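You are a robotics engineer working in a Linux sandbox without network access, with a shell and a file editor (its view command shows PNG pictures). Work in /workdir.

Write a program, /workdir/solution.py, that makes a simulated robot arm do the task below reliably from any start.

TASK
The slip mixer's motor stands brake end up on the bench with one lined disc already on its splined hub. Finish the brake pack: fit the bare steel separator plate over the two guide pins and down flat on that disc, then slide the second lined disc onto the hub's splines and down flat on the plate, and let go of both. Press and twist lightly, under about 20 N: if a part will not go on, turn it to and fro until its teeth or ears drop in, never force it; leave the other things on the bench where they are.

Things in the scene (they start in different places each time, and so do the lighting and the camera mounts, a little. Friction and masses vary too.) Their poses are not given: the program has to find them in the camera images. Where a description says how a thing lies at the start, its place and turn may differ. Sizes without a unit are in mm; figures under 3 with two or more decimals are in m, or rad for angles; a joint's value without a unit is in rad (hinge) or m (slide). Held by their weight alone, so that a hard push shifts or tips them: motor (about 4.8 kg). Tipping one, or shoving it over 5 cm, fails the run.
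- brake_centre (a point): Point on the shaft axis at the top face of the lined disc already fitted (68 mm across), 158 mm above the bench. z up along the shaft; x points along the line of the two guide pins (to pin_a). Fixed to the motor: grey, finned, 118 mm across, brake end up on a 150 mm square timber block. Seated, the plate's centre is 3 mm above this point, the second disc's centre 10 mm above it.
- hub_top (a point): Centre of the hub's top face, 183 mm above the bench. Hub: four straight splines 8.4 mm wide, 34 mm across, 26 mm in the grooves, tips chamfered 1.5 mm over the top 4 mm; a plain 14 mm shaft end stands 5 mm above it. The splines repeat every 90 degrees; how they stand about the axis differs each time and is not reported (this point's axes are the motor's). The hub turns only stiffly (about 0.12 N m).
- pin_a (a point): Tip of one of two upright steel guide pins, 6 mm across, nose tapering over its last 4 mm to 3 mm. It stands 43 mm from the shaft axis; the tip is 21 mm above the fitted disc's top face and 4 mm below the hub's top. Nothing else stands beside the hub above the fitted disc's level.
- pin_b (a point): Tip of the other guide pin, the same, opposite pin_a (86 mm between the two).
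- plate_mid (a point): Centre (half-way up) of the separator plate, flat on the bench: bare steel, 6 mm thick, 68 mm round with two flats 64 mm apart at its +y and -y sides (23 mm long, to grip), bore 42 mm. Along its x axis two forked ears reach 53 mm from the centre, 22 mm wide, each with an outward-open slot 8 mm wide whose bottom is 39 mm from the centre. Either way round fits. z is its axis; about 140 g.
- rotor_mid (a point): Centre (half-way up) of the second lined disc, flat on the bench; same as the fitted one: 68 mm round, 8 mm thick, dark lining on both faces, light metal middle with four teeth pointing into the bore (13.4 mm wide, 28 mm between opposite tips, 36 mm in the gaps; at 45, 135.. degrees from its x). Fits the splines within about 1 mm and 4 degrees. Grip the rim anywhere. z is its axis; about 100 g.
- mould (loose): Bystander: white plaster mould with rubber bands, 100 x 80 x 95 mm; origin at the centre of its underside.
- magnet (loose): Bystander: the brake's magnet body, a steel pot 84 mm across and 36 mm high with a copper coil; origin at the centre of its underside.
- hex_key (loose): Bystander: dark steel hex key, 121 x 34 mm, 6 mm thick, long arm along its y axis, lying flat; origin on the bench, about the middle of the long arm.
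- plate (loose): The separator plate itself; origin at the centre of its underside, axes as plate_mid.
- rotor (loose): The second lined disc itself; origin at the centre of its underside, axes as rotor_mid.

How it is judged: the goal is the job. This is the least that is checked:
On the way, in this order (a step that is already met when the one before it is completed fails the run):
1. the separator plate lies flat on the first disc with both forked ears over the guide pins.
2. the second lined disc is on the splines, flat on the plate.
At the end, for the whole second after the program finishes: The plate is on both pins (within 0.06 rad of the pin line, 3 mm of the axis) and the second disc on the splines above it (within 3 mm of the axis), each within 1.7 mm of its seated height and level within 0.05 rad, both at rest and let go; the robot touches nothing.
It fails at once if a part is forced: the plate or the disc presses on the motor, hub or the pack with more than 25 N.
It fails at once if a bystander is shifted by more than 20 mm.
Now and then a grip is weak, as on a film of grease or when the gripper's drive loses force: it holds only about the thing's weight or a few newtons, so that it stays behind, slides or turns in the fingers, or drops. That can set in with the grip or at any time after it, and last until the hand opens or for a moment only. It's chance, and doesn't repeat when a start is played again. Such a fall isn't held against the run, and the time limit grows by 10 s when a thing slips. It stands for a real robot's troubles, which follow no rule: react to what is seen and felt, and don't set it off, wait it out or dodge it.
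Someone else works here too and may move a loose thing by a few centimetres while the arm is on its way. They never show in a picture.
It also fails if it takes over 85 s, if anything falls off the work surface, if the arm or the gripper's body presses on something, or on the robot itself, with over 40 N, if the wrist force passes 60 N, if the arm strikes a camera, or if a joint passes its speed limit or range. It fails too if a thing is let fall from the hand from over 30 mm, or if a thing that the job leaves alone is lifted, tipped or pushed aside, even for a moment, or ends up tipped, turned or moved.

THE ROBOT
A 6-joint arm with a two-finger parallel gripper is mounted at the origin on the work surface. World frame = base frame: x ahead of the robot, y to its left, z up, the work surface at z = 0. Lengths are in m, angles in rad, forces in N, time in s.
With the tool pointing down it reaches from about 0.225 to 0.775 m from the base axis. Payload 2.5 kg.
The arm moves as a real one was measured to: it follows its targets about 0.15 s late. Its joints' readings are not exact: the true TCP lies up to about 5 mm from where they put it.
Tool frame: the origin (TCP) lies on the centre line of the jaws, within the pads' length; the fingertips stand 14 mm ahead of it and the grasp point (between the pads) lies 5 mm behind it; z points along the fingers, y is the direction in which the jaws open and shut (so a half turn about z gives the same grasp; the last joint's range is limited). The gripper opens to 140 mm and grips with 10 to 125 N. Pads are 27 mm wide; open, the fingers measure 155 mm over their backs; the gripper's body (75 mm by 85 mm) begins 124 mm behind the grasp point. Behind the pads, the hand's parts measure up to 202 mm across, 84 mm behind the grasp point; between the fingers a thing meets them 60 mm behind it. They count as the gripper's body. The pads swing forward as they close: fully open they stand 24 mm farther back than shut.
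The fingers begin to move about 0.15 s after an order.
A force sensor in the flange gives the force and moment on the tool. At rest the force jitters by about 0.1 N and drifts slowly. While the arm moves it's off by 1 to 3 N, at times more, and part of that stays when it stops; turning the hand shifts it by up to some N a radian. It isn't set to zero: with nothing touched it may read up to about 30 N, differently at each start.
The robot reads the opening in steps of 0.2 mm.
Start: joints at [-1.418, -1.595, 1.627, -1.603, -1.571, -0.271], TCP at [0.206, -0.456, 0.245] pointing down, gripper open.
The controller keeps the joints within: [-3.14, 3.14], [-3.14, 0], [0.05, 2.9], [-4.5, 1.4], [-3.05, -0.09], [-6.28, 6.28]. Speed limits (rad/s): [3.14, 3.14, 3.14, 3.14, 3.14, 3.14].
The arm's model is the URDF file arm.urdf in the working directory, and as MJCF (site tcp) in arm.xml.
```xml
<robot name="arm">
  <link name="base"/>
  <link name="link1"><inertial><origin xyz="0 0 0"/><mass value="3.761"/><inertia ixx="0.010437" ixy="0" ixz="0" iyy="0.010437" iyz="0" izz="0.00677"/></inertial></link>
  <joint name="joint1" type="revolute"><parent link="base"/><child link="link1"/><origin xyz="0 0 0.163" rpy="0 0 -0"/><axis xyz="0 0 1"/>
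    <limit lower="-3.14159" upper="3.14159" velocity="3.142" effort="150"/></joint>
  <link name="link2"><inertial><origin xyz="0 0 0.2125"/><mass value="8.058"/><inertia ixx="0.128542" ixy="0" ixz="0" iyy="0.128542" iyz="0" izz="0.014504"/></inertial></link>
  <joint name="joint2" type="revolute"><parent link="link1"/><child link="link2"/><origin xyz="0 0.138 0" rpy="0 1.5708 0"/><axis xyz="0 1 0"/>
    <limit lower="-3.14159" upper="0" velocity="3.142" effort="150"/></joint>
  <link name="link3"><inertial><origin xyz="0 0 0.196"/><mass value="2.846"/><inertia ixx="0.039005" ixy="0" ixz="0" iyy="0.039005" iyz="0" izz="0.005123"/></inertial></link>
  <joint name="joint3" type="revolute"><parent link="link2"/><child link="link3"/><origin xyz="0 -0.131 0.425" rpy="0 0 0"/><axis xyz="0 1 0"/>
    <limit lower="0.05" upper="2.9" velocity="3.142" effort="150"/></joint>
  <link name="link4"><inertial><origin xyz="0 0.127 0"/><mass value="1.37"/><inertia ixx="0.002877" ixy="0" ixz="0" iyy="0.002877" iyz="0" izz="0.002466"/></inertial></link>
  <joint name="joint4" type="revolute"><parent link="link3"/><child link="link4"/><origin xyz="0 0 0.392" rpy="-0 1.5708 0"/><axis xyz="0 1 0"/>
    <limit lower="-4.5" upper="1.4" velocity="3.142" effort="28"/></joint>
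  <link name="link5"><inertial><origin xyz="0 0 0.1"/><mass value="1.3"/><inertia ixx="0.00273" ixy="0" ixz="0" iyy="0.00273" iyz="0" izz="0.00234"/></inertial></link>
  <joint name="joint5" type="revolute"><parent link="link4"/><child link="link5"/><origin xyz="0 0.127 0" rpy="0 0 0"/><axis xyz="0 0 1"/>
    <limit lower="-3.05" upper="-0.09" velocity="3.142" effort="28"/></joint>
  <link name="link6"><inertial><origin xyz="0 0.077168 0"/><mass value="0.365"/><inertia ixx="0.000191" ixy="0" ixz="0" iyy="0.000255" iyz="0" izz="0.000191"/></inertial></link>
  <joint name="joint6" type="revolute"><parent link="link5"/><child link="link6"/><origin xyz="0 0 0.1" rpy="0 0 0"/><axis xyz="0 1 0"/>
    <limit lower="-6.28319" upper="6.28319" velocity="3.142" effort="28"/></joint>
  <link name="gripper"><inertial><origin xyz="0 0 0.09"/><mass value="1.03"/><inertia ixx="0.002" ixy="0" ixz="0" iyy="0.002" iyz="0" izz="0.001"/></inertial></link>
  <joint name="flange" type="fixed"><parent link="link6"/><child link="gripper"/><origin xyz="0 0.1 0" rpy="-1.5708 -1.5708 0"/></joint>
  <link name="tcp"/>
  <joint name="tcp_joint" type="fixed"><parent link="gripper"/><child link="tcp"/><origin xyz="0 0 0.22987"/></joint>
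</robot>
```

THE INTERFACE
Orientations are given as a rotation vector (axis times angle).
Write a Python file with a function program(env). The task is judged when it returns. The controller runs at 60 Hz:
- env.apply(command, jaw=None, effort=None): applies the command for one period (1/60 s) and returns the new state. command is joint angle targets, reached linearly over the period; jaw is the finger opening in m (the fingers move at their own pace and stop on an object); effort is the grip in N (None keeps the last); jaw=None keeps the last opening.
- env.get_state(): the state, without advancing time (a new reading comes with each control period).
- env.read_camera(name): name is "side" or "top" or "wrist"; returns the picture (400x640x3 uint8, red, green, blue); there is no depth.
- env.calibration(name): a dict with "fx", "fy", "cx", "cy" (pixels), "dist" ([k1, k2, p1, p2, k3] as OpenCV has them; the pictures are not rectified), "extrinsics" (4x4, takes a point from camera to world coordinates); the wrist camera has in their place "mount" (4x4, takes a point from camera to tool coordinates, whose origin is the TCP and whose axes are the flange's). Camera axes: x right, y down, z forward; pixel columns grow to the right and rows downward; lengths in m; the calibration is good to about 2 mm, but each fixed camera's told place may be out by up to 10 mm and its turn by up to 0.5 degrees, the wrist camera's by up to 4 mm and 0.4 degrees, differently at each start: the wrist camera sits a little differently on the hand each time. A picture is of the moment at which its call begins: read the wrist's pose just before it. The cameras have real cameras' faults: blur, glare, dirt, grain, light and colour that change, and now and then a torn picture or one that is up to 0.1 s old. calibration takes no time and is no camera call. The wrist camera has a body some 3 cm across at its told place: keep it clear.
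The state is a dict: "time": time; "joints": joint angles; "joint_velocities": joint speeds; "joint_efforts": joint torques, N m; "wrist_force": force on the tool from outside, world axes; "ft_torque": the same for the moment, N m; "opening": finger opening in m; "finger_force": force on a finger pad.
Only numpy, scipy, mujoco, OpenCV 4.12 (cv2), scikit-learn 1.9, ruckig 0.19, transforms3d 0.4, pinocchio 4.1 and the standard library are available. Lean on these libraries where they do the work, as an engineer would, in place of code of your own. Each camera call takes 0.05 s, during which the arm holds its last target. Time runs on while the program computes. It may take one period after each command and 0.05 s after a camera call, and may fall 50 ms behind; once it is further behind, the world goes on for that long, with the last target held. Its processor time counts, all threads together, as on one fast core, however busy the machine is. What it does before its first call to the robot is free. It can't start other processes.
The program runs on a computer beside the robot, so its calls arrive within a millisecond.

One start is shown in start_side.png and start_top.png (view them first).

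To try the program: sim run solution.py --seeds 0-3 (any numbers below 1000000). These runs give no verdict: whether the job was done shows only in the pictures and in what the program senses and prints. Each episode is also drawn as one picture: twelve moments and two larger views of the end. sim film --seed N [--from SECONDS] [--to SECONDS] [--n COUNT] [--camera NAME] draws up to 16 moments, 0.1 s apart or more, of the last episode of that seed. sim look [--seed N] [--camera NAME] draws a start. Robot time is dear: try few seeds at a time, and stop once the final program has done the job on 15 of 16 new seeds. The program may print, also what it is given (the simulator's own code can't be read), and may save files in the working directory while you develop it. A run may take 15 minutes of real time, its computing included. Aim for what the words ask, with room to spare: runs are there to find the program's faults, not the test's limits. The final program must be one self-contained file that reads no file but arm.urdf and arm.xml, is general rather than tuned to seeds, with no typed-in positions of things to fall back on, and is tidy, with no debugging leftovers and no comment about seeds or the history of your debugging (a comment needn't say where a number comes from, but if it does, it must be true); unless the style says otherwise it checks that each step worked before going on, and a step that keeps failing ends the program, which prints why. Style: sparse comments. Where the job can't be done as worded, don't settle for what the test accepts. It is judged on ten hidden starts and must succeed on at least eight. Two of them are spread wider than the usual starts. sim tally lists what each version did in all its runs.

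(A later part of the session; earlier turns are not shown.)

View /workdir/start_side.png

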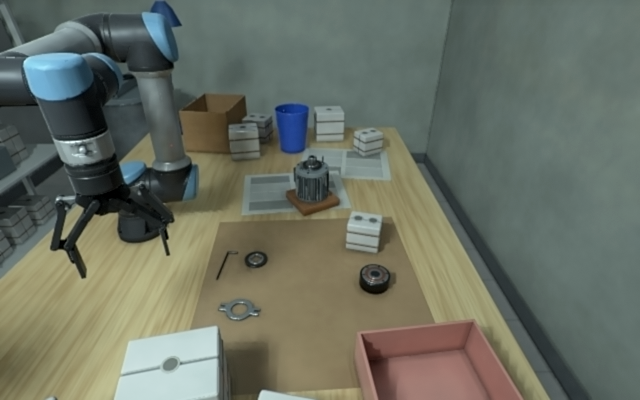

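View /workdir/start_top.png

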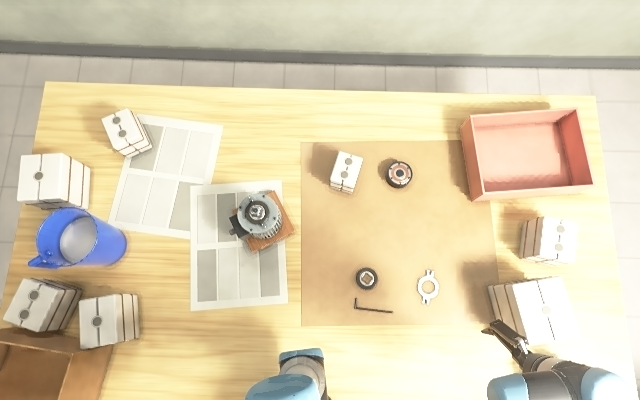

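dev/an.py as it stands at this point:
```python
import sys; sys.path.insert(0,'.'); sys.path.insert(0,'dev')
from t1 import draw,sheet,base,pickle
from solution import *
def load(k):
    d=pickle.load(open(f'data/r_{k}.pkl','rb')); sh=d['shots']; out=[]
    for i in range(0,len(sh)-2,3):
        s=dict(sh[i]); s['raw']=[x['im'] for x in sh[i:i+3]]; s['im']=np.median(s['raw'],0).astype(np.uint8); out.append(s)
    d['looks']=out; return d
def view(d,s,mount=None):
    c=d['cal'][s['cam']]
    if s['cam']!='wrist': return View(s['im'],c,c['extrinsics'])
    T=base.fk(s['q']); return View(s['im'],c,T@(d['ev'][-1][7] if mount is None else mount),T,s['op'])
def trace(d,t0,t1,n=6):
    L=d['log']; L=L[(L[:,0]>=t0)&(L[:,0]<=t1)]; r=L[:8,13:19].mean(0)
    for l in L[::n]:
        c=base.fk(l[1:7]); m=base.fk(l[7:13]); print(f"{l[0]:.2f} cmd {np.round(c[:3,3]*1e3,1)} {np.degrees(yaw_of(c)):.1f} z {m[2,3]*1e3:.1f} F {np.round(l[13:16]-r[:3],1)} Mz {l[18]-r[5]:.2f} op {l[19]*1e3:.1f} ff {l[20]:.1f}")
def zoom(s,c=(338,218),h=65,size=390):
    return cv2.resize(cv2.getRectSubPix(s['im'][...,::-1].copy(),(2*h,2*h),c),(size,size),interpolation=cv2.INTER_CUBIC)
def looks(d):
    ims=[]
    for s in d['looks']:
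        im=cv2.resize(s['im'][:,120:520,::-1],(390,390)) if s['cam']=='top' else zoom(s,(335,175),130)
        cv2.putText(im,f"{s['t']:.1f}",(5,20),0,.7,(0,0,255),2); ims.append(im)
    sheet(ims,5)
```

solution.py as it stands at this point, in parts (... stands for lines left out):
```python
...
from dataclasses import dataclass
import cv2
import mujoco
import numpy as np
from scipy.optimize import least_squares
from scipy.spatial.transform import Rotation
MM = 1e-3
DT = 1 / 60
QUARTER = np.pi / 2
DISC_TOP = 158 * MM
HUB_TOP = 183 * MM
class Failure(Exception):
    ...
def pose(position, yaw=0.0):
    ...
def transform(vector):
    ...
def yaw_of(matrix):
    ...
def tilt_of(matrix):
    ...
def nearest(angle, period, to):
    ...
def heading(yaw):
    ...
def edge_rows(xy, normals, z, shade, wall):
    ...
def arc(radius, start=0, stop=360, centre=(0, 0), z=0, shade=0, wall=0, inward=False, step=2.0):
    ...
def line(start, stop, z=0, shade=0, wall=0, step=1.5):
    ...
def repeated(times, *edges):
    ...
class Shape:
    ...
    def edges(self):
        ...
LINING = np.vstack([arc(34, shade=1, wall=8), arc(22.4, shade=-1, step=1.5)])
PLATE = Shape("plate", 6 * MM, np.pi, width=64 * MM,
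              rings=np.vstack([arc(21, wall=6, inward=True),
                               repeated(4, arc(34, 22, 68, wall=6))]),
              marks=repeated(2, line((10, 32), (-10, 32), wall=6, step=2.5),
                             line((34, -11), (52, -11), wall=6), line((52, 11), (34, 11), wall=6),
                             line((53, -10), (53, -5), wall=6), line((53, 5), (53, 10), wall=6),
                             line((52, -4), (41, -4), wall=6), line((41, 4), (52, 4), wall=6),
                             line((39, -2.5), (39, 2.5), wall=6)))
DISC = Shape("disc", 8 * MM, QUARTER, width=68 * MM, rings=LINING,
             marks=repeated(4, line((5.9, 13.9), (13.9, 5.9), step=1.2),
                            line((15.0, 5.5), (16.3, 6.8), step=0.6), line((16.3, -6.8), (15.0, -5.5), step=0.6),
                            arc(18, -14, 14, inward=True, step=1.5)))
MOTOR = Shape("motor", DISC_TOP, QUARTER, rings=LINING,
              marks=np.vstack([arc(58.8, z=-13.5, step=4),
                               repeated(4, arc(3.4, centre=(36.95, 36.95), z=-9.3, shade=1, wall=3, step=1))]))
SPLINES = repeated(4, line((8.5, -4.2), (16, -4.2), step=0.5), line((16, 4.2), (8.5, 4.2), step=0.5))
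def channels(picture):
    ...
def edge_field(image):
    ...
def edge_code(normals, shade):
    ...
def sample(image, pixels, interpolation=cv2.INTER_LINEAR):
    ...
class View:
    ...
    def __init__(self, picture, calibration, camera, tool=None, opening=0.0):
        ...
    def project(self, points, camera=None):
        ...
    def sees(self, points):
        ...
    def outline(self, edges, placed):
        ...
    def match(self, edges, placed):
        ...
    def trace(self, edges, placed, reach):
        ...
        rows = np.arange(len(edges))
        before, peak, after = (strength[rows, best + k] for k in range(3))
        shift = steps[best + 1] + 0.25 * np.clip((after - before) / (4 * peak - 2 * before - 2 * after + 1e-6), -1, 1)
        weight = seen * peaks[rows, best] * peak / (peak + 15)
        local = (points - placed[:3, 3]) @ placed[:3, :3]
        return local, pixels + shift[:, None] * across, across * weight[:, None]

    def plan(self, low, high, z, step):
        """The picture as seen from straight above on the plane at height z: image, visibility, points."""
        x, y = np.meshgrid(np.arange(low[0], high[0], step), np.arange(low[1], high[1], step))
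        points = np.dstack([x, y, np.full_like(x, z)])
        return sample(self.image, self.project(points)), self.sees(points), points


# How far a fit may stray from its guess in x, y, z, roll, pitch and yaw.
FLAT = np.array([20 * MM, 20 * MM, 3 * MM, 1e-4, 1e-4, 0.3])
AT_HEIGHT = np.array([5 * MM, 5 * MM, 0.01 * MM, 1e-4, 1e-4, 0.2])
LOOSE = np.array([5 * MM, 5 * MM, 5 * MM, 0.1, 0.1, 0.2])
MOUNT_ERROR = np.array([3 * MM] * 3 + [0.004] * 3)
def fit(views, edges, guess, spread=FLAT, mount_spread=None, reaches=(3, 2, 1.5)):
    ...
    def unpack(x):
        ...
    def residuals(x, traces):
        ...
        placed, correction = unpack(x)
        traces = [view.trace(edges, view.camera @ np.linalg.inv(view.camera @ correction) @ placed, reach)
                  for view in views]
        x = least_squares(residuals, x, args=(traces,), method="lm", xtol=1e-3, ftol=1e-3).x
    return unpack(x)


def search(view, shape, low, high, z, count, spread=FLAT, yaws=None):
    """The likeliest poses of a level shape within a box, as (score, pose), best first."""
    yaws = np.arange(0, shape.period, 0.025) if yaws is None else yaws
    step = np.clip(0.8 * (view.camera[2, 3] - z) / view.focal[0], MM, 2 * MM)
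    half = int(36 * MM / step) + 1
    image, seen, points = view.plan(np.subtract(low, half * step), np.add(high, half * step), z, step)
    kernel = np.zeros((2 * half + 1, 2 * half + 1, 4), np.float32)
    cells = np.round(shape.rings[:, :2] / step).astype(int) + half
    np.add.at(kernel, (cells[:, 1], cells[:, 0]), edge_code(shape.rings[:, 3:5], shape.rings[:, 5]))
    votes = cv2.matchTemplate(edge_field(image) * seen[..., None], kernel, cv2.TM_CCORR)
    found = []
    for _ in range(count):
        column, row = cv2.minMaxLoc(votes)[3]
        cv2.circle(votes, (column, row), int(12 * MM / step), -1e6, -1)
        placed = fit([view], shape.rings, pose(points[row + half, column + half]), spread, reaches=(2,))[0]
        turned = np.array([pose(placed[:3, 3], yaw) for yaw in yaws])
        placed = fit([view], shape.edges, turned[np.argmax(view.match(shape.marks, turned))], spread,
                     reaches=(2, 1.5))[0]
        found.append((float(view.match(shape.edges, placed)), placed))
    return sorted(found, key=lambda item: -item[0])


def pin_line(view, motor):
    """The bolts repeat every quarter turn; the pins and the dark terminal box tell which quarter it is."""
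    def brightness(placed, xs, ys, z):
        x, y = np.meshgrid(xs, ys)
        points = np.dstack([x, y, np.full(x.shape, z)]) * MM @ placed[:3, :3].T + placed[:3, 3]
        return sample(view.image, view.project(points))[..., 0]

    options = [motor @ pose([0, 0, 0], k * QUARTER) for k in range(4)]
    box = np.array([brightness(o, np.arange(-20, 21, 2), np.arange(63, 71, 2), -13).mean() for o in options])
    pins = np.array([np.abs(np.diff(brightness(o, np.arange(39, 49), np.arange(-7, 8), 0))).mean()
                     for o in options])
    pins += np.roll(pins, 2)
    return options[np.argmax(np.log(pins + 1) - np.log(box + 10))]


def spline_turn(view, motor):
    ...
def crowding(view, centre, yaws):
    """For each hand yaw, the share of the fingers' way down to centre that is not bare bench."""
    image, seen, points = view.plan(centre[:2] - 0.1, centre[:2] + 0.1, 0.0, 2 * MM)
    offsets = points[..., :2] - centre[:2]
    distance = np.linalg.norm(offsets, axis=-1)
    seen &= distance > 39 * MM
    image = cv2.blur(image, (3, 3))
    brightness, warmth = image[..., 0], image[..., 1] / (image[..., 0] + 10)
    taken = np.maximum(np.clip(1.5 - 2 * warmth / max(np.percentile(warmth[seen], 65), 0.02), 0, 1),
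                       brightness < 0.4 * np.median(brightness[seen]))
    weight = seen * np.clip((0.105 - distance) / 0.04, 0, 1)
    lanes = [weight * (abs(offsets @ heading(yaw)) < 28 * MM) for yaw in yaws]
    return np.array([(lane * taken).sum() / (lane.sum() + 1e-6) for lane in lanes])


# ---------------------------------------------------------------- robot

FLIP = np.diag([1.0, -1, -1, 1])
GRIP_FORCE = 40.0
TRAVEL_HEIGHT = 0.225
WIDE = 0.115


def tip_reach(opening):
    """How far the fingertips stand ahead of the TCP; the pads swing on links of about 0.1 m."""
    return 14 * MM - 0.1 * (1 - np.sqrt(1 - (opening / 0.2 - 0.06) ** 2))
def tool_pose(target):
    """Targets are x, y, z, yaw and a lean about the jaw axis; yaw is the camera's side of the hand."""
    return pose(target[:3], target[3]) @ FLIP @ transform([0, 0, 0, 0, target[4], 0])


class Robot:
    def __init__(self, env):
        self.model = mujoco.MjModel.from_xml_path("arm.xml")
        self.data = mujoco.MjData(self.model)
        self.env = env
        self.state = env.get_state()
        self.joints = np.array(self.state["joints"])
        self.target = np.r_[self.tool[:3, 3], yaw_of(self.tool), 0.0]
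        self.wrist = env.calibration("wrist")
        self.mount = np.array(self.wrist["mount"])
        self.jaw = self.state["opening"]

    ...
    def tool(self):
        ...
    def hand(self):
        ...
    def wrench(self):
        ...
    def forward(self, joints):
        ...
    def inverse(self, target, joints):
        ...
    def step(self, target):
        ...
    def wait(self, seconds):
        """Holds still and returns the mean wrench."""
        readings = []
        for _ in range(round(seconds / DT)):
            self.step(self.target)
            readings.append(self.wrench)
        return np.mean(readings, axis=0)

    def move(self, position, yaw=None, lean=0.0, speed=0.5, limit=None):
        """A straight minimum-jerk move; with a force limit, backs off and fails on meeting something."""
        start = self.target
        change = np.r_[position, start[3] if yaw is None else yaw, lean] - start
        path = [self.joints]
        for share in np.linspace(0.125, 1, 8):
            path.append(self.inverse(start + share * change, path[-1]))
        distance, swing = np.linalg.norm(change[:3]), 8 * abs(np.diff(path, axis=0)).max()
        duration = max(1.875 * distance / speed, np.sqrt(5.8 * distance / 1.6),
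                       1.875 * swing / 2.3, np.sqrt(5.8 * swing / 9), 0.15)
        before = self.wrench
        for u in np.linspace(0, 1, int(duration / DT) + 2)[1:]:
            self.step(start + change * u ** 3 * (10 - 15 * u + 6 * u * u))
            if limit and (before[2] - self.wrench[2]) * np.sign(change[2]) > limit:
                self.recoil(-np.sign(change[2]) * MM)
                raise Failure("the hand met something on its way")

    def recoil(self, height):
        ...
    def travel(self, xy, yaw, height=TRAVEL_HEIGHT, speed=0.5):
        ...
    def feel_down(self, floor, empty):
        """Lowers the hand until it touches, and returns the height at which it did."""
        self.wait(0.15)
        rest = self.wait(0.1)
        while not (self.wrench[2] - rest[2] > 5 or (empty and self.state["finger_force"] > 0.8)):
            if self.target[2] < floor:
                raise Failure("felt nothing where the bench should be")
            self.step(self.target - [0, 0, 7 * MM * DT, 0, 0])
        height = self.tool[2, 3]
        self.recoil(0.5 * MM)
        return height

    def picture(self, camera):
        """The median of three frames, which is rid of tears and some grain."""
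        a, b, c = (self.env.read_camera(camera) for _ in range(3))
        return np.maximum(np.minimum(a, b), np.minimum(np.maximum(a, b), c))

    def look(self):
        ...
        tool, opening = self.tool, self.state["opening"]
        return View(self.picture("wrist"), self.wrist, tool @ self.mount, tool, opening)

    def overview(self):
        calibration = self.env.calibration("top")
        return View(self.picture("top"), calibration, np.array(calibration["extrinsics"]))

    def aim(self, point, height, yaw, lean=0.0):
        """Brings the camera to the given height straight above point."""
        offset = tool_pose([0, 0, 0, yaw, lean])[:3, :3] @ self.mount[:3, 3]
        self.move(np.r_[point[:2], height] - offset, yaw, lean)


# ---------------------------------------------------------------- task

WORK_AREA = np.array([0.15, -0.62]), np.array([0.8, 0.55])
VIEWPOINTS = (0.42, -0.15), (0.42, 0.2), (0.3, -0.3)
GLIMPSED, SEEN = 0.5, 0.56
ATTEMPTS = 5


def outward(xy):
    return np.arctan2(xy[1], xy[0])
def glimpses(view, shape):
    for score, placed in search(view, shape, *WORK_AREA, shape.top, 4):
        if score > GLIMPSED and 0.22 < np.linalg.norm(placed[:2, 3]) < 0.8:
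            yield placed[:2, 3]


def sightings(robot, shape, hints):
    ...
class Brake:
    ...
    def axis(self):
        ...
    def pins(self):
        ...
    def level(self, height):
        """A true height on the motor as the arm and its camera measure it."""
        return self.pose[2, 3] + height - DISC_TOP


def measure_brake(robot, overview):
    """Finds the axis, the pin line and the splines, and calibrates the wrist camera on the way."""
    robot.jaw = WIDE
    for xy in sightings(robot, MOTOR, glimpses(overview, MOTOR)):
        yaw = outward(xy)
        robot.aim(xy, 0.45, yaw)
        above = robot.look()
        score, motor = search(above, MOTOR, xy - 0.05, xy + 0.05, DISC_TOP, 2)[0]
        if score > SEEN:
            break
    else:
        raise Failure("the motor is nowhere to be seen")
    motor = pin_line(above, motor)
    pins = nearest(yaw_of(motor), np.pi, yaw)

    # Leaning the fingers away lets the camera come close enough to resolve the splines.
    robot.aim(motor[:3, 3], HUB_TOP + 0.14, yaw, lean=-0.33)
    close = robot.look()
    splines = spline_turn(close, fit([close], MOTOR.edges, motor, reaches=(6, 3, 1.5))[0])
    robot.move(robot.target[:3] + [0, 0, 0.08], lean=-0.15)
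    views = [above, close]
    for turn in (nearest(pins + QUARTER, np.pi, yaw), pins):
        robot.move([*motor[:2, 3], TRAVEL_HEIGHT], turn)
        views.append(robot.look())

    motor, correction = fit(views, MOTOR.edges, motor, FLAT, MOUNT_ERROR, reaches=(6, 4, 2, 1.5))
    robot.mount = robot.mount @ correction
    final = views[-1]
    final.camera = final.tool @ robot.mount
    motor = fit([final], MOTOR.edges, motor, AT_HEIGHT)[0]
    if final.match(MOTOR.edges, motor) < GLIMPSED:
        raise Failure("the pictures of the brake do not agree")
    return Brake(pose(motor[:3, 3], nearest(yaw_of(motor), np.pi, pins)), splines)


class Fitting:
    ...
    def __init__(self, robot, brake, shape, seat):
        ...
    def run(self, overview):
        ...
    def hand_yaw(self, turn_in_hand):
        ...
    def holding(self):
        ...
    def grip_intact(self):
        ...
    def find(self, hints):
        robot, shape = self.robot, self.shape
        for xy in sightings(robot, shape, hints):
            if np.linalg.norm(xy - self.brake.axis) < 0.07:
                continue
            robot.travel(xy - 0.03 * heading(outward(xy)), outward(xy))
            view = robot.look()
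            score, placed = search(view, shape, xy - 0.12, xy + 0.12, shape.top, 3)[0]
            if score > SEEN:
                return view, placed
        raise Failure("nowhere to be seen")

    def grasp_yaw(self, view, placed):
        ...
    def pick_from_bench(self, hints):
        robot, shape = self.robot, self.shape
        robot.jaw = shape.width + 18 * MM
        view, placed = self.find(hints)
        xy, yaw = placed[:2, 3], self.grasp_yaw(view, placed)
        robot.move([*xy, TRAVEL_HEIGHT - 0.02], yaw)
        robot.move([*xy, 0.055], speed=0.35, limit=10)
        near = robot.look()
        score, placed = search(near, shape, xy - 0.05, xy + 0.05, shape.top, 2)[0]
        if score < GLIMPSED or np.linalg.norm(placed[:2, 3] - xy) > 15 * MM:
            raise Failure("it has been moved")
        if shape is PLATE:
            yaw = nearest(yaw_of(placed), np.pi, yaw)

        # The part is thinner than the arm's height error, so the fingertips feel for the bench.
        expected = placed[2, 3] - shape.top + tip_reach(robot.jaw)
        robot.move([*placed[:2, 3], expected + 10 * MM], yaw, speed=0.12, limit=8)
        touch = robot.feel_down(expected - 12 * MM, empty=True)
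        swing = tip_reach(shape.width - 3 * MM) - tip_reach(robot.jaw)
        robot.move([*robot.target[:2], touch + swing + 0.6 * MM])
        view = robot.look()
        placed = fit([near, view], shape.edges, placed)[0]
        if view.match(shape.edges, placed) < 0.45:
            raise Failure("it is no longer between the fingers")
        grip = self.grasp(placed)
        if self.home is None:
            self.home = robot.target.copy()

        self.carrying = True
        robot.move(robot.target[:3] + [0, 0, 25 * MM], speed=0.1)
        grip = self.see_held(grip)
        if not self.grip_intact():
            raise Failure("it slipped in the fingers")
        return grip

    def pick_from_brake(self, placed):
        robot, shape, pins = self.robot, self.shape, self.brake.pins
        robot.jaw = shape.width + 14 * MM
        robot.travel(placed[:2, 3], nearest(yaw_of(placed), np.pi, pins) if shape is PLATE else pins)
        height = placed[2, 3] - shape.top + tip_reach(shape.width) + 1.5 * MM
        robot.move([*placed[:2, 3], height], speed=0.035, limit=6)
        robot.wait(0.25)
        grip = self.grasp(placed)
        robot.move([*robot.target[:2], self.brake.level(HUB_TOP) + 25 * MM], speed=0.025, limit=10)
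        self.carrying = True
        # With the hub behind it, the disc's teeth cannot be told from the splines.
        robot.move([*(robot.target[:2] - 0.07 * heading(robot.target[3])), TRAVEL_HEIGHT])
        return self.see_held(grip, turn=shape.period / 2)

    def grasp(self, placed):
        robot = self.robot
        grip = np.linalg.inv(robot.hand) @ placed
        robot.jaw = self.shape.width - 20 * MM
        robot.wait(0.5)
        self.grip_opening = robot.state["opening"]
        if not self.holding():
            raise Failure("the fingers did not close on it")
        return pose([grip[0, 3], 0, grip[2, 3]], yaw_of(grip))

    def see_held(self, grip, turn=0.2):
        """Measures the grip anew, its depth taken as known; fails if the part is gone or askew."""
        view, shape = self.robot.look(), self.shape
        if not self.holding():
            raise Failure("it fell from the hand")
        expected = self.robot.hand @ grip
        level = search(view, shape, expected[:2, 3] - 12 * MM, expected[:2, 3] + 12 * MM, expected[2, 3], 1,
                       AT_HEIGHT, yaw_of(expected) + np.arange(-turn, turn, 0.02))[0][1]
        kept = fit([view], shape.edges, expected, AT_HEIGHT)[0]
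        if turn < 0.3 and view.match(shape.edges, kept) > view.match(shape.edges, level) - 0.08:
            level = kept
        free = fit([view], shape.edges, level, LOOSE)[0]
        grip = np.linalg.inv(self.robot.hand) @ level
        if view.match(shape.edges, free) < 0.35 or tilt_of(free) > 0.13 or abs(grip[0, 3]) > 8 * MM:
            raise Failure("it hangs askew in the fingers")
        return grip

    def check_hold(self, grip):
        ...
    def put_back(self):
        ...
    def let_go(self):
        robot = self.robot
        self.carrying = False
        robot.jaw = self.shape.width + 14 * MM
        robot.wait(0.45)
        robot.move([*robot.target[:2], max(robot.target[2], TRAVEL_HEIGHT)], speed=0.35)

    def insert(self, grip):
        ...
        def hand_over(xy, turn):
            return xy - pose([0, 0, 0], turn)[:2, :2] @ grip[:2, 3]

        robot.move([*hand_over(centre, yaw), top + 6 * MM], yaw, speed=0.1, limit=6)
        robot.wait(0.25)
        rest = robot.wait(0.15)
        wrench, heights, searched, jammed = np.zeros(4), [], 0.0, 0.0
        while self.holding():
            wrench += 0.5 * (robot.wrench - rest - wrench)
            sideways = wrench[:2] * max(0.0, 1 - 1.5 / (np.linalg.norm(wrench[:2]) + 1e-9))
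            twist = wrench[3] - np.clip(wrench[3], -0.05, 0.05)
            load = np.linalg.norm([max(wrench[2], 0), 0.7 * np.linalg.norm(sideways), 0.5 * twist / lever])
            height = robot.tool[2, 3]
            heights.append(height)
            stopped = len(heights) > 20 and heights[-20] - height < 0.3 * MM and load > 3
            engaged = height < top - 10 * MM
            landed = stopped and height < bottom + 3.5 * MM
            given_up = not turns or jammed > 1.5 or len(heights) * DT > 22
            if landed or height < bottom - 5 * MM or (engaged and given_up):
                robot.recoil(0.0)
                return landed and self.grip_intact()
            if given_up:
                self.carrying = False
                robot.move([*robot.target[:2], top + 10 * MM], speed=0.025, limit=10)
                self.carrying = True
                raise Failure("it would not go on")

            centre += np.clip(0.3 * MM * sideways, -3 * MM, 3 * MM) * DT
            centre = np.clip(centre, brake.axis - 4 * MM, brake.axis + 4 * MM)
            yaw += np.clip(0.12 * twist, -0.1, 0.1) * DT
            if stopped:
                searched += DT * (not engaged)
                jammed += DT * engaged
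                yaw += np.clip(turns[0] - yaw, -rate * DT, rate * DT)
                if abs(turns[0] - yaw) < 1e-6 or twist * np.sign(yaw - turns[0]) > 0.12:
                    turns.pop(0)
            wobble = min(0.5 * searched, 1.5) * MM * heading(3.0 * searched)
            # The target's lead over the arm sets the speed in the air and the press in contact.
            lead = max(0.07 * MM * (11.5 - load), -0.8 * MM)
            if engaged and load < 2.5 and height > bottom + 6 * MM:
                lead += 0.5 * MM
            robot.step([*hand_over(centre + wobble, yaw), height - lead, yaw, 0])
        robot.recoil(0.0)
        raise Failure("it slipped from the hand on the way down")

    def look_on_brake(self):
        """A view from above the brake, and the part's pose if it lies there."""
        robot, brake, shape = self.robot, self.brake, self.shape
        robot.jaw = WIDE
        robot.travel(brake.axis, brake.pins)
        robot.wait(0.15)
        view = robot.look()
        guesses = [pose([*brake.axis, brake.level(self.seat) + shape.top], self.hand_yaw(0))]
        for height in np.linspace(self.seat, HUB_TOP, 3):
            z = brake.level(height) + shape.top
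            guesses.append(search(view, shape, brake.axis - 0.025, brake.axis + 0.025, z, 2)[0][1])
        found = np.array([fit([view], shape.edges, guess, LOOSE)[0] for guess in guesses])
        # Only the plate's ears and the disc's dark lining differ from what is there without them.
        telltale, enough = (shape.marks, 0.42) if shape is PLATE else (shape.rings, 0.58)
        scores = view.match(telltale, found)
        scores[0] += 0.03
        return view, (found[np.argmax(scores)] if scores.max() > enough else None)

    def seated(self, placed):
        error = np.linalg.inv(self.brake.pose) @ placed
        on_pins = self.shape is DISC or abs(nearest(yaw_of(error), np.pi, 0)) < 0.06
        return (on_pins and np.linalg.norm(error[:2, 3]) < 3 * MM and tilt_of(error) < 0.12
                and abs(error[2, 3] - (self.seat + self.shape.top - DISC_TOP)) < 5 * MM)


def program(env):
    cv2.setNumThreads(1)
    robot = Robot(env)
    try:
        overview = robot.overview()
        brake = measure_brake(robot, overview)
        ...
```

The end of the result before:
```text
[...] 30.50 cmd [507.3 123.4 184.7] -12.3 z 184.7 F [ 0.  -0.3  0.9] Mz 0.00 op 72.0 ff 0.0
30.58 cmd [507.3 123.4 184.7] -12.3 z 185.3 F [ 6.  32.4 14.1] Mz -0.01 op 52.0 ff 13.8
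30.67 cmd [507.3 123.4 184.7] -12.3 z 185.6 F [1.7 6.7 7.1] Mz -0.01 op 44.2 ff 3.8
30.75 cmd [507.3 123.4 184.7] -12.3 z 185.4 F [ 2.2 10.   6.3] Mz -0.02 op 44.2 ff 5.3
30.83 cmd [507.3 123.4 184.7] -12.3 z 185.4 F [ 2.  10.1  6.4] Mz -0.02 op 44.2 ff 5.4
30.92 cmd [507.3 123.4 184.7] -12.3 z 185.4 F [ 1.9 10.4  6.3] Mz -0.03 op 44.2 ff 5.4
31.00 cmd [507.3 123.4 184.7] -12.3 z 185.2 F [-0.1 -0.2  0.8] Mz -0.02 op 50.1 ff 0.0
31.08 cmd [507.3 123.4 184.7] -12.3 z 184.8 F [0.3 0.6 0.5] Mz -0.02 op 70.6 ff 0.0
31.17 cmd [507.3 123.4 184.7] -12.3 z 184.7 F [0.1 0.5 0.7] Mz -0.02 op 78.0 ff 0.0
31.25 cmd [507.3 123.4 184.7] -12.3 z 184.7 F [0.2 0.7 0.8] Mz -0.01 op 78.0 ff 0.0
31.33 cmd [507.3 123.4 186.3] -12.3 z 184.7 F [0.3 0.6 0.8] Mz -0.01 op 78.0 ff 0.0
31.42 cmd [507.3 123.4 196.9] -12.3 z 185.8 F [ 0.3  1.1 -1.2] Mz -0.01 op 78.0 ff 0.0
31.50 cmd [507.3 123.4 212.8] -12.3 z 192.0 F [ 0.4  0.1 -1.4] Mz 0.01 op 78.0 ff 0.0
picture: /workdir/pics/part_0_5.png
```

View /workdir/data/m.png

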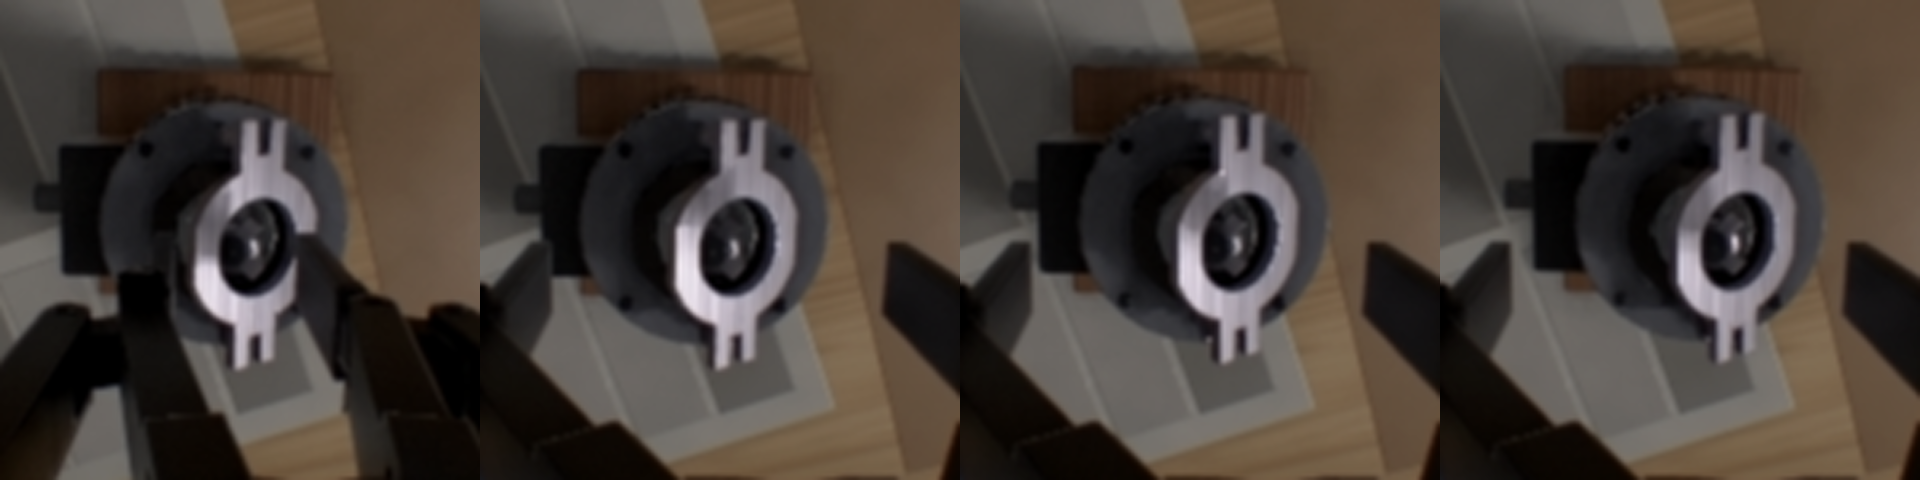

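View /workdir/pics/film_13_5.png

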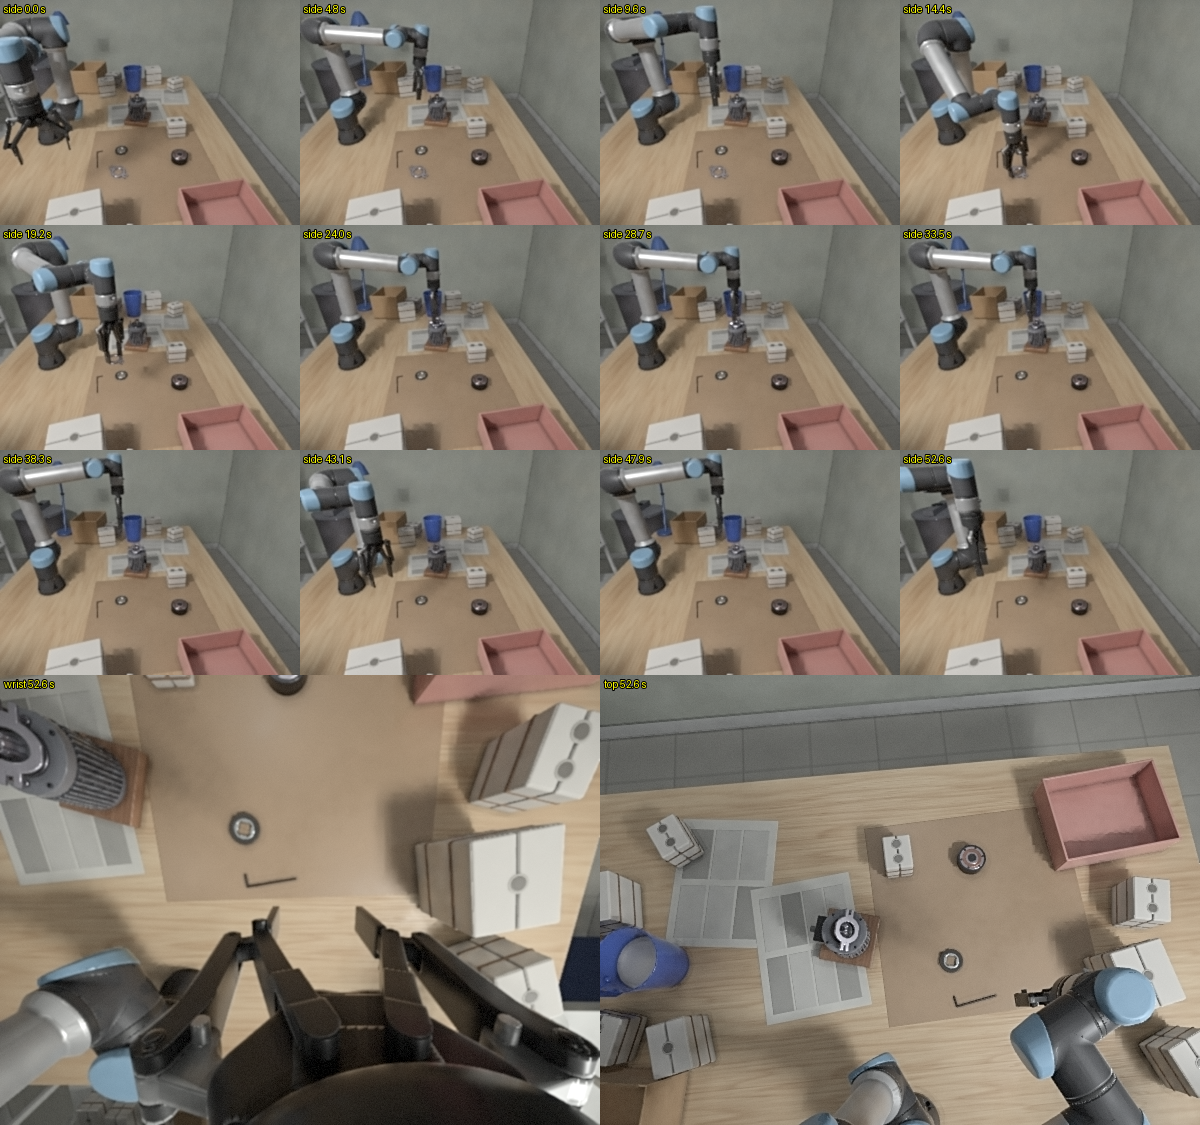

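```bash
cd /workdir; python - <<'E'
s=open('solution.py').read()
def rep(a,b):
    global s
    assert s.count(a)==1,(s.count(a),a); s=s.replace(a,b)
rep('''    def plan(self, low, high, z, step):
        """The picture as seen from straight above on the plane at height z: image, visibility, points."""
        x, y = np.meshgrid(np.arange(low[0], high[0], step), np.arange(low[1], high[1], step))
        points = np.dstack([x, y, np.full_like(x, z)])
''','''    def plan(self, plane, half, step):
        """The picture redrawn on a square about a plane's origin: image, visibility and world points."""
        grid = np.dstack(np.meshgrid(*[np.arange(-half, half, step)] * 2))
        points = grid @ plane[:3, :2].T + plane[:3, 3]
''')
a=s.index("def search("); b=s.index("def pin_line")
s=s[:a]+'''def search(view, shape, plane, reach, count, spread=FLAT, turn=None):
    """The likeliest poses of a shape in a plane, within reach of its origin, as (score, pose), best first."""
    step = np.clip(0.8 * (view.camera[2, 3] - plane[2, 3]) / view.focal[0], MM, 2 * MM)
    half = int(36 * MM / step) + 1
    image, seen, points = view.plan(plane, reach + half * step, step)
    kernel = np.zeros((2 * half + 1, 2 * half + 1, 4), np.float32)
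    cells = np.round(shape.rings[:, :2] / step).astype(int) + half
    np.add.at(kernel, (cells[:, 1], cells[:, 0]), edge_code(shape.rings[:, 3:5], shape.rings[:, 5]))
    votes = cv2.matchTemplate(edge_field(image) * seen[..., None], kernel, cv2.TM_CCORR)
    turn = shape.period / 2 if turn is None else turn
    turns = np.array([pose([0, 0, 0], yaw) for yaw in np.arange(-turn, turn, 0.025)])
    found = []
    for _ in range(count):
        column, row = cv2.minMaxLoc(votes)[3]
        cv2.circle(votes, (column, row), int(12 * MM / step), -1e6, -1)
        placed = plane.copy()
        placed[:3, 3] = points[row + half, column + half]
        turned = fit([view], shape.rings, placed, spread * [1, 1, 1, 1, 1, 1e-3], reaches=(2,))[0] @ turns
        placed = turned[np.argmax(view.match(shape.marks, turned))]
        placed = fit([view], shape.edges, placed, spread, reaches=(2, 1.5))[0]
        found.append((float(view.match(shape.edges, placed)), placed))
    return sorted(found, key=lambda item: -item[0])


'''+s[b:]
rep("view.plan(centre[:2] - 0.1, centre[:2] + 0.1, 0.0, 2 * MM)","view.plan(pose([*centre[:2], 0]), 0.1, 2 * MM)")
rep('''WORK_AREA = np.array([0.15, -0.62]), np.array([0.8, 0.55])\n''','')
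rep("search(view, shape, *WORK_AREA, shape.top, 4)","search(view, shape, pose([0.45, 0, shape.top]), 0.56, 4)")
rep("search(above, MOTOR, xy - 0.05, xy + 0.05, DISC_TOP, 2)","search(above, MOTOR, pose([*xy, DISC_TOP]), 0.05, 2)")
rep("search(view, shape, xy - 0.12, xy + 0.12, shape.top, 3)","search(view, shape, pose([*xy, shape.top]), 0.12, 3)")
rep("search(near, shape, xy - 0.05, xy + 0.05, shape.top, 2)","search(near, shape, pose([*xy, shape.top]), 0.05, 2)")
rep('''        level = search(view, shape, expected[:2, 3] - 12 * MM, expected[:2, 3] + 12 * MM, expected[2, 3], 1,
                       AT_HEIGHT, yaw_of(expected) + np.arange(-turn, turn, 0.02))[0][1]
        kept = fit([view], shape.edges, expected, AT_HEIGHT)[0]
        if turn < 0.3 and view.match(shape.edges, kept) > view.match(shape.edges, level) - 0.08:
            level = kept
''','''        score, level = search(view, shape, expected, 12 * MM, 1, AT_HEIGHT, 0.2 if turn_known else None)[0]
        kept = fit([view], shape.edges, expected, AT_HEIGHT)[0]
        if turn_known and view.match(shape.edges, kept) > score - 0.08:
            level = kept
''')
rep("def see_held(self, grip, turn=0.2):","def see_held(self, grip, turn_known=True):")
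# six-axis targets
rep('''    """Targets are x, y, z, yaw and a lean about the jaw axis; yaw is the camera's side of the hand."""
    return pose(target[:3], target[3]) @ FLIP @ transform([0, 0, 0, 0, target[4], 0])''','''    """Targets are x, y, z, the yaw of the hand's camera side, and its lean about its own x and y."""
    return pose(target[:3], target[3]) @ transform([0, 0, 0, *target[4:], 0]) @ FLIP''')
rep("yaw_of(self.tool), 0.0]","yaw_of(self.tool), *UPRIGHT]")
rep("GRIP_FORCE = 40.0\n","UPRIGHT = (0.0, 0.0)\nGRIP_FORCE = 40.0\n")
rep("def move(self, position, yaw=None, lean=0.0,","def move(self, position, yaw=None, lean=UPRIGHT,")
rep("def aim(self, point, height, yaw, lean=0.0):","def aim(self, point, height, yaw, lean=UPRIGHT):")
rep("tool_pose([0, 0, 0, yaw, lean])","tool_pose([0, 0, 0, yaw, *lean])")
rep("lean=-0.33)","lean=(0, 0.33))"); rep("lean=-0.15)","lean=(0, 0.15))")
rep("[0, 0, 7 * MM * DT, 0, 0]","[0, 0, 7 * MM * DT, 0, 0, 0]")
rep("height - lead, yaw, 0])","height - lead, yaw, *UPRIGHT])")
rep("        robot.move([*robot.target[:2], max(robot.target[2], TRAVEL_HEIGHT)], speed=0.35)\n","        robot.move([*robot.target[:2], max(robot.target[2], TRAVEL_HEIGHT)], lean=robot.target[4:], speed=0.35)\n")
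rep('''    def picture(self, camera):''','''    def close_softly(self, width):
        """Closes on a thing that cannot slide to the middle, moving the hand to it instead."""
        rest = self.wait(0.1)
        for _ in range(round(5 / DT)):
            push = (self.wrench - rest)[:3]
            size = np.linalg.norm(push)
            if size < 3:
                self.jaw -= 12 * MM * DT
            if self.jaw < width - 8 * MM or (self.state["finger_force"] > 12 and size < 6):
                return
            self.step(self.target + np.r_[0.4 * MM * DT * push * max(0.0, 1 - 1.5 / (size + 1e-9)), 0, 0, 0])
        raise Failure("the fingers met something as they closed")

    def picture(self, camera):''')
a=s.index("    def pick_from_brake"); b=s.index("    def grasp(self")
s=s[:a]+'''    def pick_from_brake(self, placed):
        """Takes up a part that was left or dropped on the brake, the hand leaning as the part does."""
        robot, shape = self.robot, self.shape
        robot.jaw = shape.width + 16 * MM
        yaw = nearest(yaw_of(placed), np.pi, self.brake.pins) if shape is PLATE else self.brake.pins
        normal = placed[:3, 2] if tilt_of(placed) > 0.1 else np.array([0, 0, 1.0])
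        axis = np.cross([0, 0, 1], normal @ pose([0, 0, 0], yaw)[:3, :3])[:2]
        lean = axis / np.sinc(np.arccos(normal[2]) / np.pi)
        goal = placed[:3, 3] + normal * (tip_reach(shape.width) - shape.top + MM)
        robot.move(goal + normal * 40 * MM, yaw, lean)
        robot.move(goal, yaw, lean, speed=0.035, limit=6)
        robot.wait(0.25)
        robot.close_softly(shape.width)
        grip = self.grasp(placed)
        robot.move([*robot.target[:2], robot.target[2] + 8 * MM], lean=lean, speed=0.015, limit=12)
        robot.move([*robot.target[:2], TRAVEL_HEIGHT], lean=lean, speed=0.06, limit=10)
        self.carrying = True
        # With the hub behind it, the disc's teeth cannot be told from the splines.
        robot.move([*(robot.target[:2] - 0.07 * heading(yaw)), TRAVEL_HEIGHT])
        return self.see_held(grip, turn_known=False)

'''+s[b:]
a=s.index("    def look_on_brake"); b=s.index("    def seated")
s=s[:a]+'''    def look_on_brake(self):
        """A view from above the brake, and the part's pose if it lies there."""
        robot, brake, shape = self.robot, self.brake, self.shape
        # Only the plate's ears and the disc's dark lining differ from what is there without them.
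        telltale, enough = (shape.marks, 0.45) if shape is PLATE else (shape.rings, 0.58)
        robot.jaw = WIDE
        robot.travel(brake.axis, brake.pins)
        robot.wait(0.15)
        views = [robot.look()]
        in_place = pose([*brake.axis, brake.level(self.seat) + shape.top], self.hand_yaw(0))
        placed = fit(views, shape.edges, in_place, LOOSE)[0]
        if views[0].match(telltale, placed) > enough and self.seated(placed):
            return views[0], placed

        robot.move([*(brake.axis - 0.08 * heading(brake.pins)), TRAVEL_HEIGHT])
        views.append(robot.look())
        planes = [pose([*brake.axis, brake.level(z) + shape.top]) for z in np.linspace(self.seat, HUB_TOP, 3)]
        planes += [transform([*brake.axis, brake.level(z), *(tilt * heading(direction)), 0])
                   for z, tilt in ((HUB_TOP, 0.3), (HUB_TOP - 3 * MM, 0.6)) for direction in np.arange(8) * np.pi / 4]
        guesses = sorted((search(views[1], shape, plane, 35 * MM, 1, LOOSE)[0] for plane in planes),
                         key=lambda item: -item[0])
        found = np.array([fit(views, shape.edges, guess, LOOSE, reaches=(5, 3, 2, 1.5))[0] for _, guess in guesses[:6]])
        placed = found[np.argmax(sum(view.match(shape.edges, found) for view in views))]
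        return views[1], (placed if np.mean([view.match(telltale, placed) for view in views]) > enough else None)

'''+s[b:]
open('solution.py','w').write(s)
r=open('dev/rec.py').read()
r=r.replace("        key=int(","        e.shots=[dict(e.shots[i],im=np.median([x['im'] for x in e.shots[i:i+3]],0).astype(np.uint8)) for i in range(0,len(e.shots)-2,3)][:50]\n        key=int(")
r=r.replace("ev=e.ev)","ev=e.ev,med=1)")
open('dev/rec.py','w').write(r)
r=open('dev/an.py').read()
r=r.replace("    for i in range(0,len(sh)-2,3):","    if 'med' in d: d['looks']=sh; return d\n    for i in range(0,len(sh)-2,3):")
open('dev/an.py','w').write(r)
E
rm data/r_76867.pkl
cat > dev/mk.sh <<'EE'
cat solution.py dev/rec.py > dev/run_$1.py; cat >> dev/run_$1.py <<E
_plan=$2
_on={}
def _inject(e,jaw,effort):
    if not hasattr(e,'fit'): return jaw,effort
    f=e.fit; t=e.st['time']; n=f.shape.name
    if n in _plan and n not in _on and f.carrying and f.robot.tool[2,3]>.2 and np.linalg.norm(f.robot.tool[:2,3]-f.brake.axis)<_plan[n]:
        _on[n]=t; print('  INJECT drop',n,t)
    if n in _on and t<_on[n]+.25: return f.shape.width+.006,effort
    return jaw,effort
E
EE
python - <<'E'
import sys,time; sys.path.insert(0,'dev')
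from an import *
d=load(22888); m=d['ev'][0][5]; ims=[]
for s in d['looks']:
    if 22<s['t']<33:
        v=view(d,s); t=time.time()
        planes=[transform([*m[:2,3],z,*(tilt*heading(a)),0]) for z,tilt in((.183,.3),(.18,.6)) for a in np.arange(8)*np.pi/4]
        g=sorted((search(v,PLATE,p,.035,1,LOOSE)[0] for p in planes),key=lambda i:-i[0]); print(time.time()-t)
        for sc,P in g[:3]:
            P=fit([v],PLATE.edges,P,LOOSE,reaches=(5,3,2,1.5))[0]; print(round(sc,2),v.match(PLATE.edges,P),v.match(PLATE.marks,P),(P-m)[:3,3]*1e3,np.degrees(tilt_of(P)),P[:3,2])
        ims.append(draw(v,s['im'],PLATE.edges,g[0][1]))
sheet(ims,3)
E
```

View /workdir/data/m.png

```text
1.6073997020721436
0.8 0.8027731371413427 0.6741263128425784 [ -3.5604 -12.2146  20.0423] 32.789998548625576 [-0.1297 -0.5258  0.8407]
0.68 0.686770091287572 0.5262172547125598 [ -3.8926 -14.5673  24.0054] 19.39546296819746 [ 0.0563 -0.3273  0.9432]
0.62 0.7439343225105408 0.5524640427738569 [ -3.8021 -12.1937  19.1372] 32.16901361518214 [-0.1252 -0.5175  0.8465]
1.644286870956421
0.79 0.7870192919587713 0.6375416374596553 [ -3.7347 -21.6391  19.7901] 32.08211839903057 [-0.1413 -0.512   0.8473]
0.65 0.6488334677968207 0.44441263019112365 [ -3.85   -24.1213  24.5903] 20.766965111414326 [ 0.058  -0.3498  0.935 ]
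0.64 0.6464115804668014 0.44210854237169495 [ -3.8817 -24.108   24.5939] 19.503071497499413 [ 0.0438 -0.331   0.9426]
1.5427467823028564
0.71 0.7055654311089569 0.5660501930756808 [ -5.8618 -31.6233  22.9436] 18.78720662140674 [ 0.0131 -0.3218  0.9467]
0.67 0.7067672396678155 0.5670351606120773 [ -5.7586 -31.6195  23.1302] 19.142708624787247 [ 0.0213 -0.3272  0.9447]
0.67 0.6822023191523773 0.5819068134546458 [-13.6093 -31.5463  -0.1765] 33.19733340019944 [-0.1125 -0.5358  0.8368]
```

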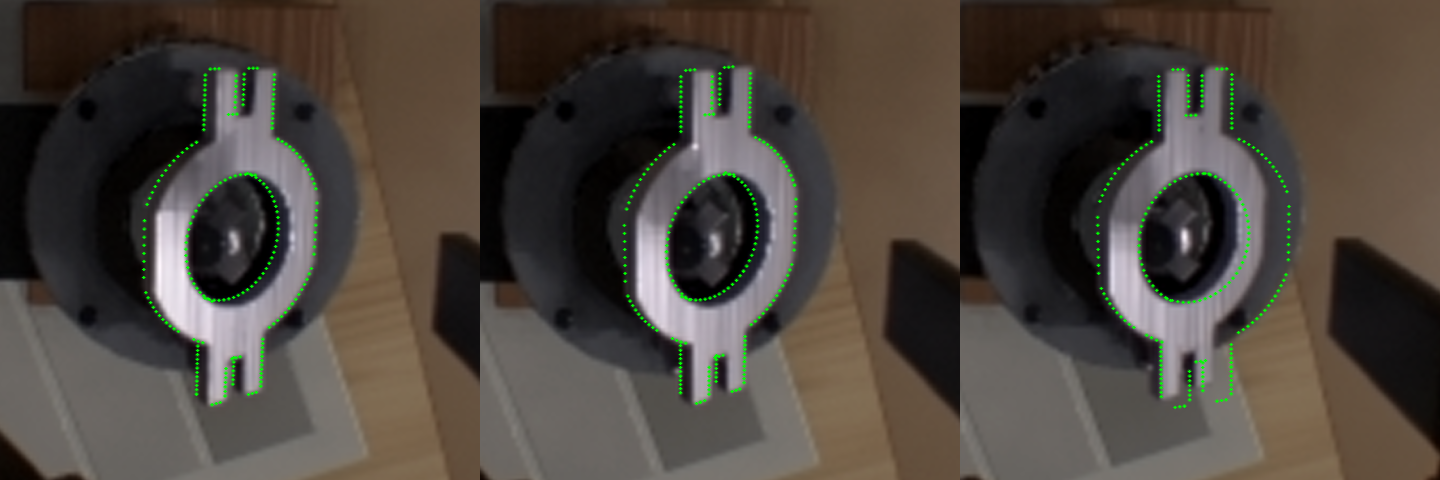

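```bash
cd /workdir; python - <<'E'
s=open('solution.py').read()
def rep(a,b):
    global s
    assert s.count(a)==1,(s.count(a),a); s=s.replace(a,b)
rep('''        return self.pose[2, 3] + height - DISC_TOP
''','''        return self.pose[2, 3] + height - DISC_TOP

    def follow(self, view):
        """Moves with the motor if its flange and bolts show that it has been nudged."""
        now = fit([view], MOTOR.marks, self.pose, AT_HEIGHT, reaches=(6, 3, 1.5))[0]
        if view.match(MOTOR.marks, now) > max(SEEN, view.match(MOTOR.marks, self.pose) + 0.2):
            self.splines += nearest(yaw_of(now) - self.pins, np.pi, 0)
            self.pose = pose(now[:3, 3], nearest(yaw_of(now), np.pi, self.pins))
''')
rep('''        views = [robot.look()]
        in_place''','''        views = [robot.look()]
        brake.follow(views[0])
        in_place''')
rep('''        return self.see_held(grip, turn_known=False)''','''        self.brake.follow(robot.look())
        return self.see_held(grip, turn_known=False)''')
open('solution.py','w').write(s)
E
bash dev/mk.sh a "{'plate':.05,'disc':.03}"; sim run dev/run_a.py --seeds 5
```

```text
seed 5: ran (54.7 s, 1.87 s of it while the program computed)
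  peaks (forces smoothed over 0.04 s; joint_speed as a share of its limit): {'wrist_N': 12.03, 'joint_speed': 0.7}
  printed:
      brake [512.  147.2 158.7] y-14.4 t0.0 34.4
      [8.2-11.7] find  | [ 413.2 -311.2    4.4] y-40.1 t0.0
      [8.2-18.1] pick_from_bench [ 0.6 -0.  -5.2] y-0.5 t0.0
      INJECT drop plate 20.8833
      [21.3-21.5] check_hold None
    plate: it fell from the hand
      [22.3-23.8] look_on_brake  | [508.8 135.1 180.2] y-14.7 t33.1
      [23.8-33.1] pick_from_brake [ 0.  -0.1 -5.6] y-0.3 t0.0
      [33.8-34.2] check_hold [ 0.  -0.1 -5.6] y-0.3 t0.0
      [34.2-39.9] insert True Fmax 6.6 before-seat 1.1 Mz 0.04 stop-err 0.9 minff 22
      [40.8-41.2] look_on_brake  | [511.9 146.7 164.9] y-13.8 t1.3
    plate seated at 41.2 s
      [41.2-43.2] find  | [ 418.2 -157.6    5.8] y34.3 t0.0
      [41.2-49.0] pick_from_bench [ 0.2 -0.4 -5.9] y48.5 t0.0
      INJECT drop disc 51.375
      [51.6-51.9] check_hold None
    disc: it fell from the hand
      [52.6-53.1] look_on_brake  | [511.3 146.9 171.8] y-55.7 t3.0
    disc seated at 53.1 s
    rec 22888
seed 5 drawn, picture: /workdir/pics/film_15_5.png
1 run
```

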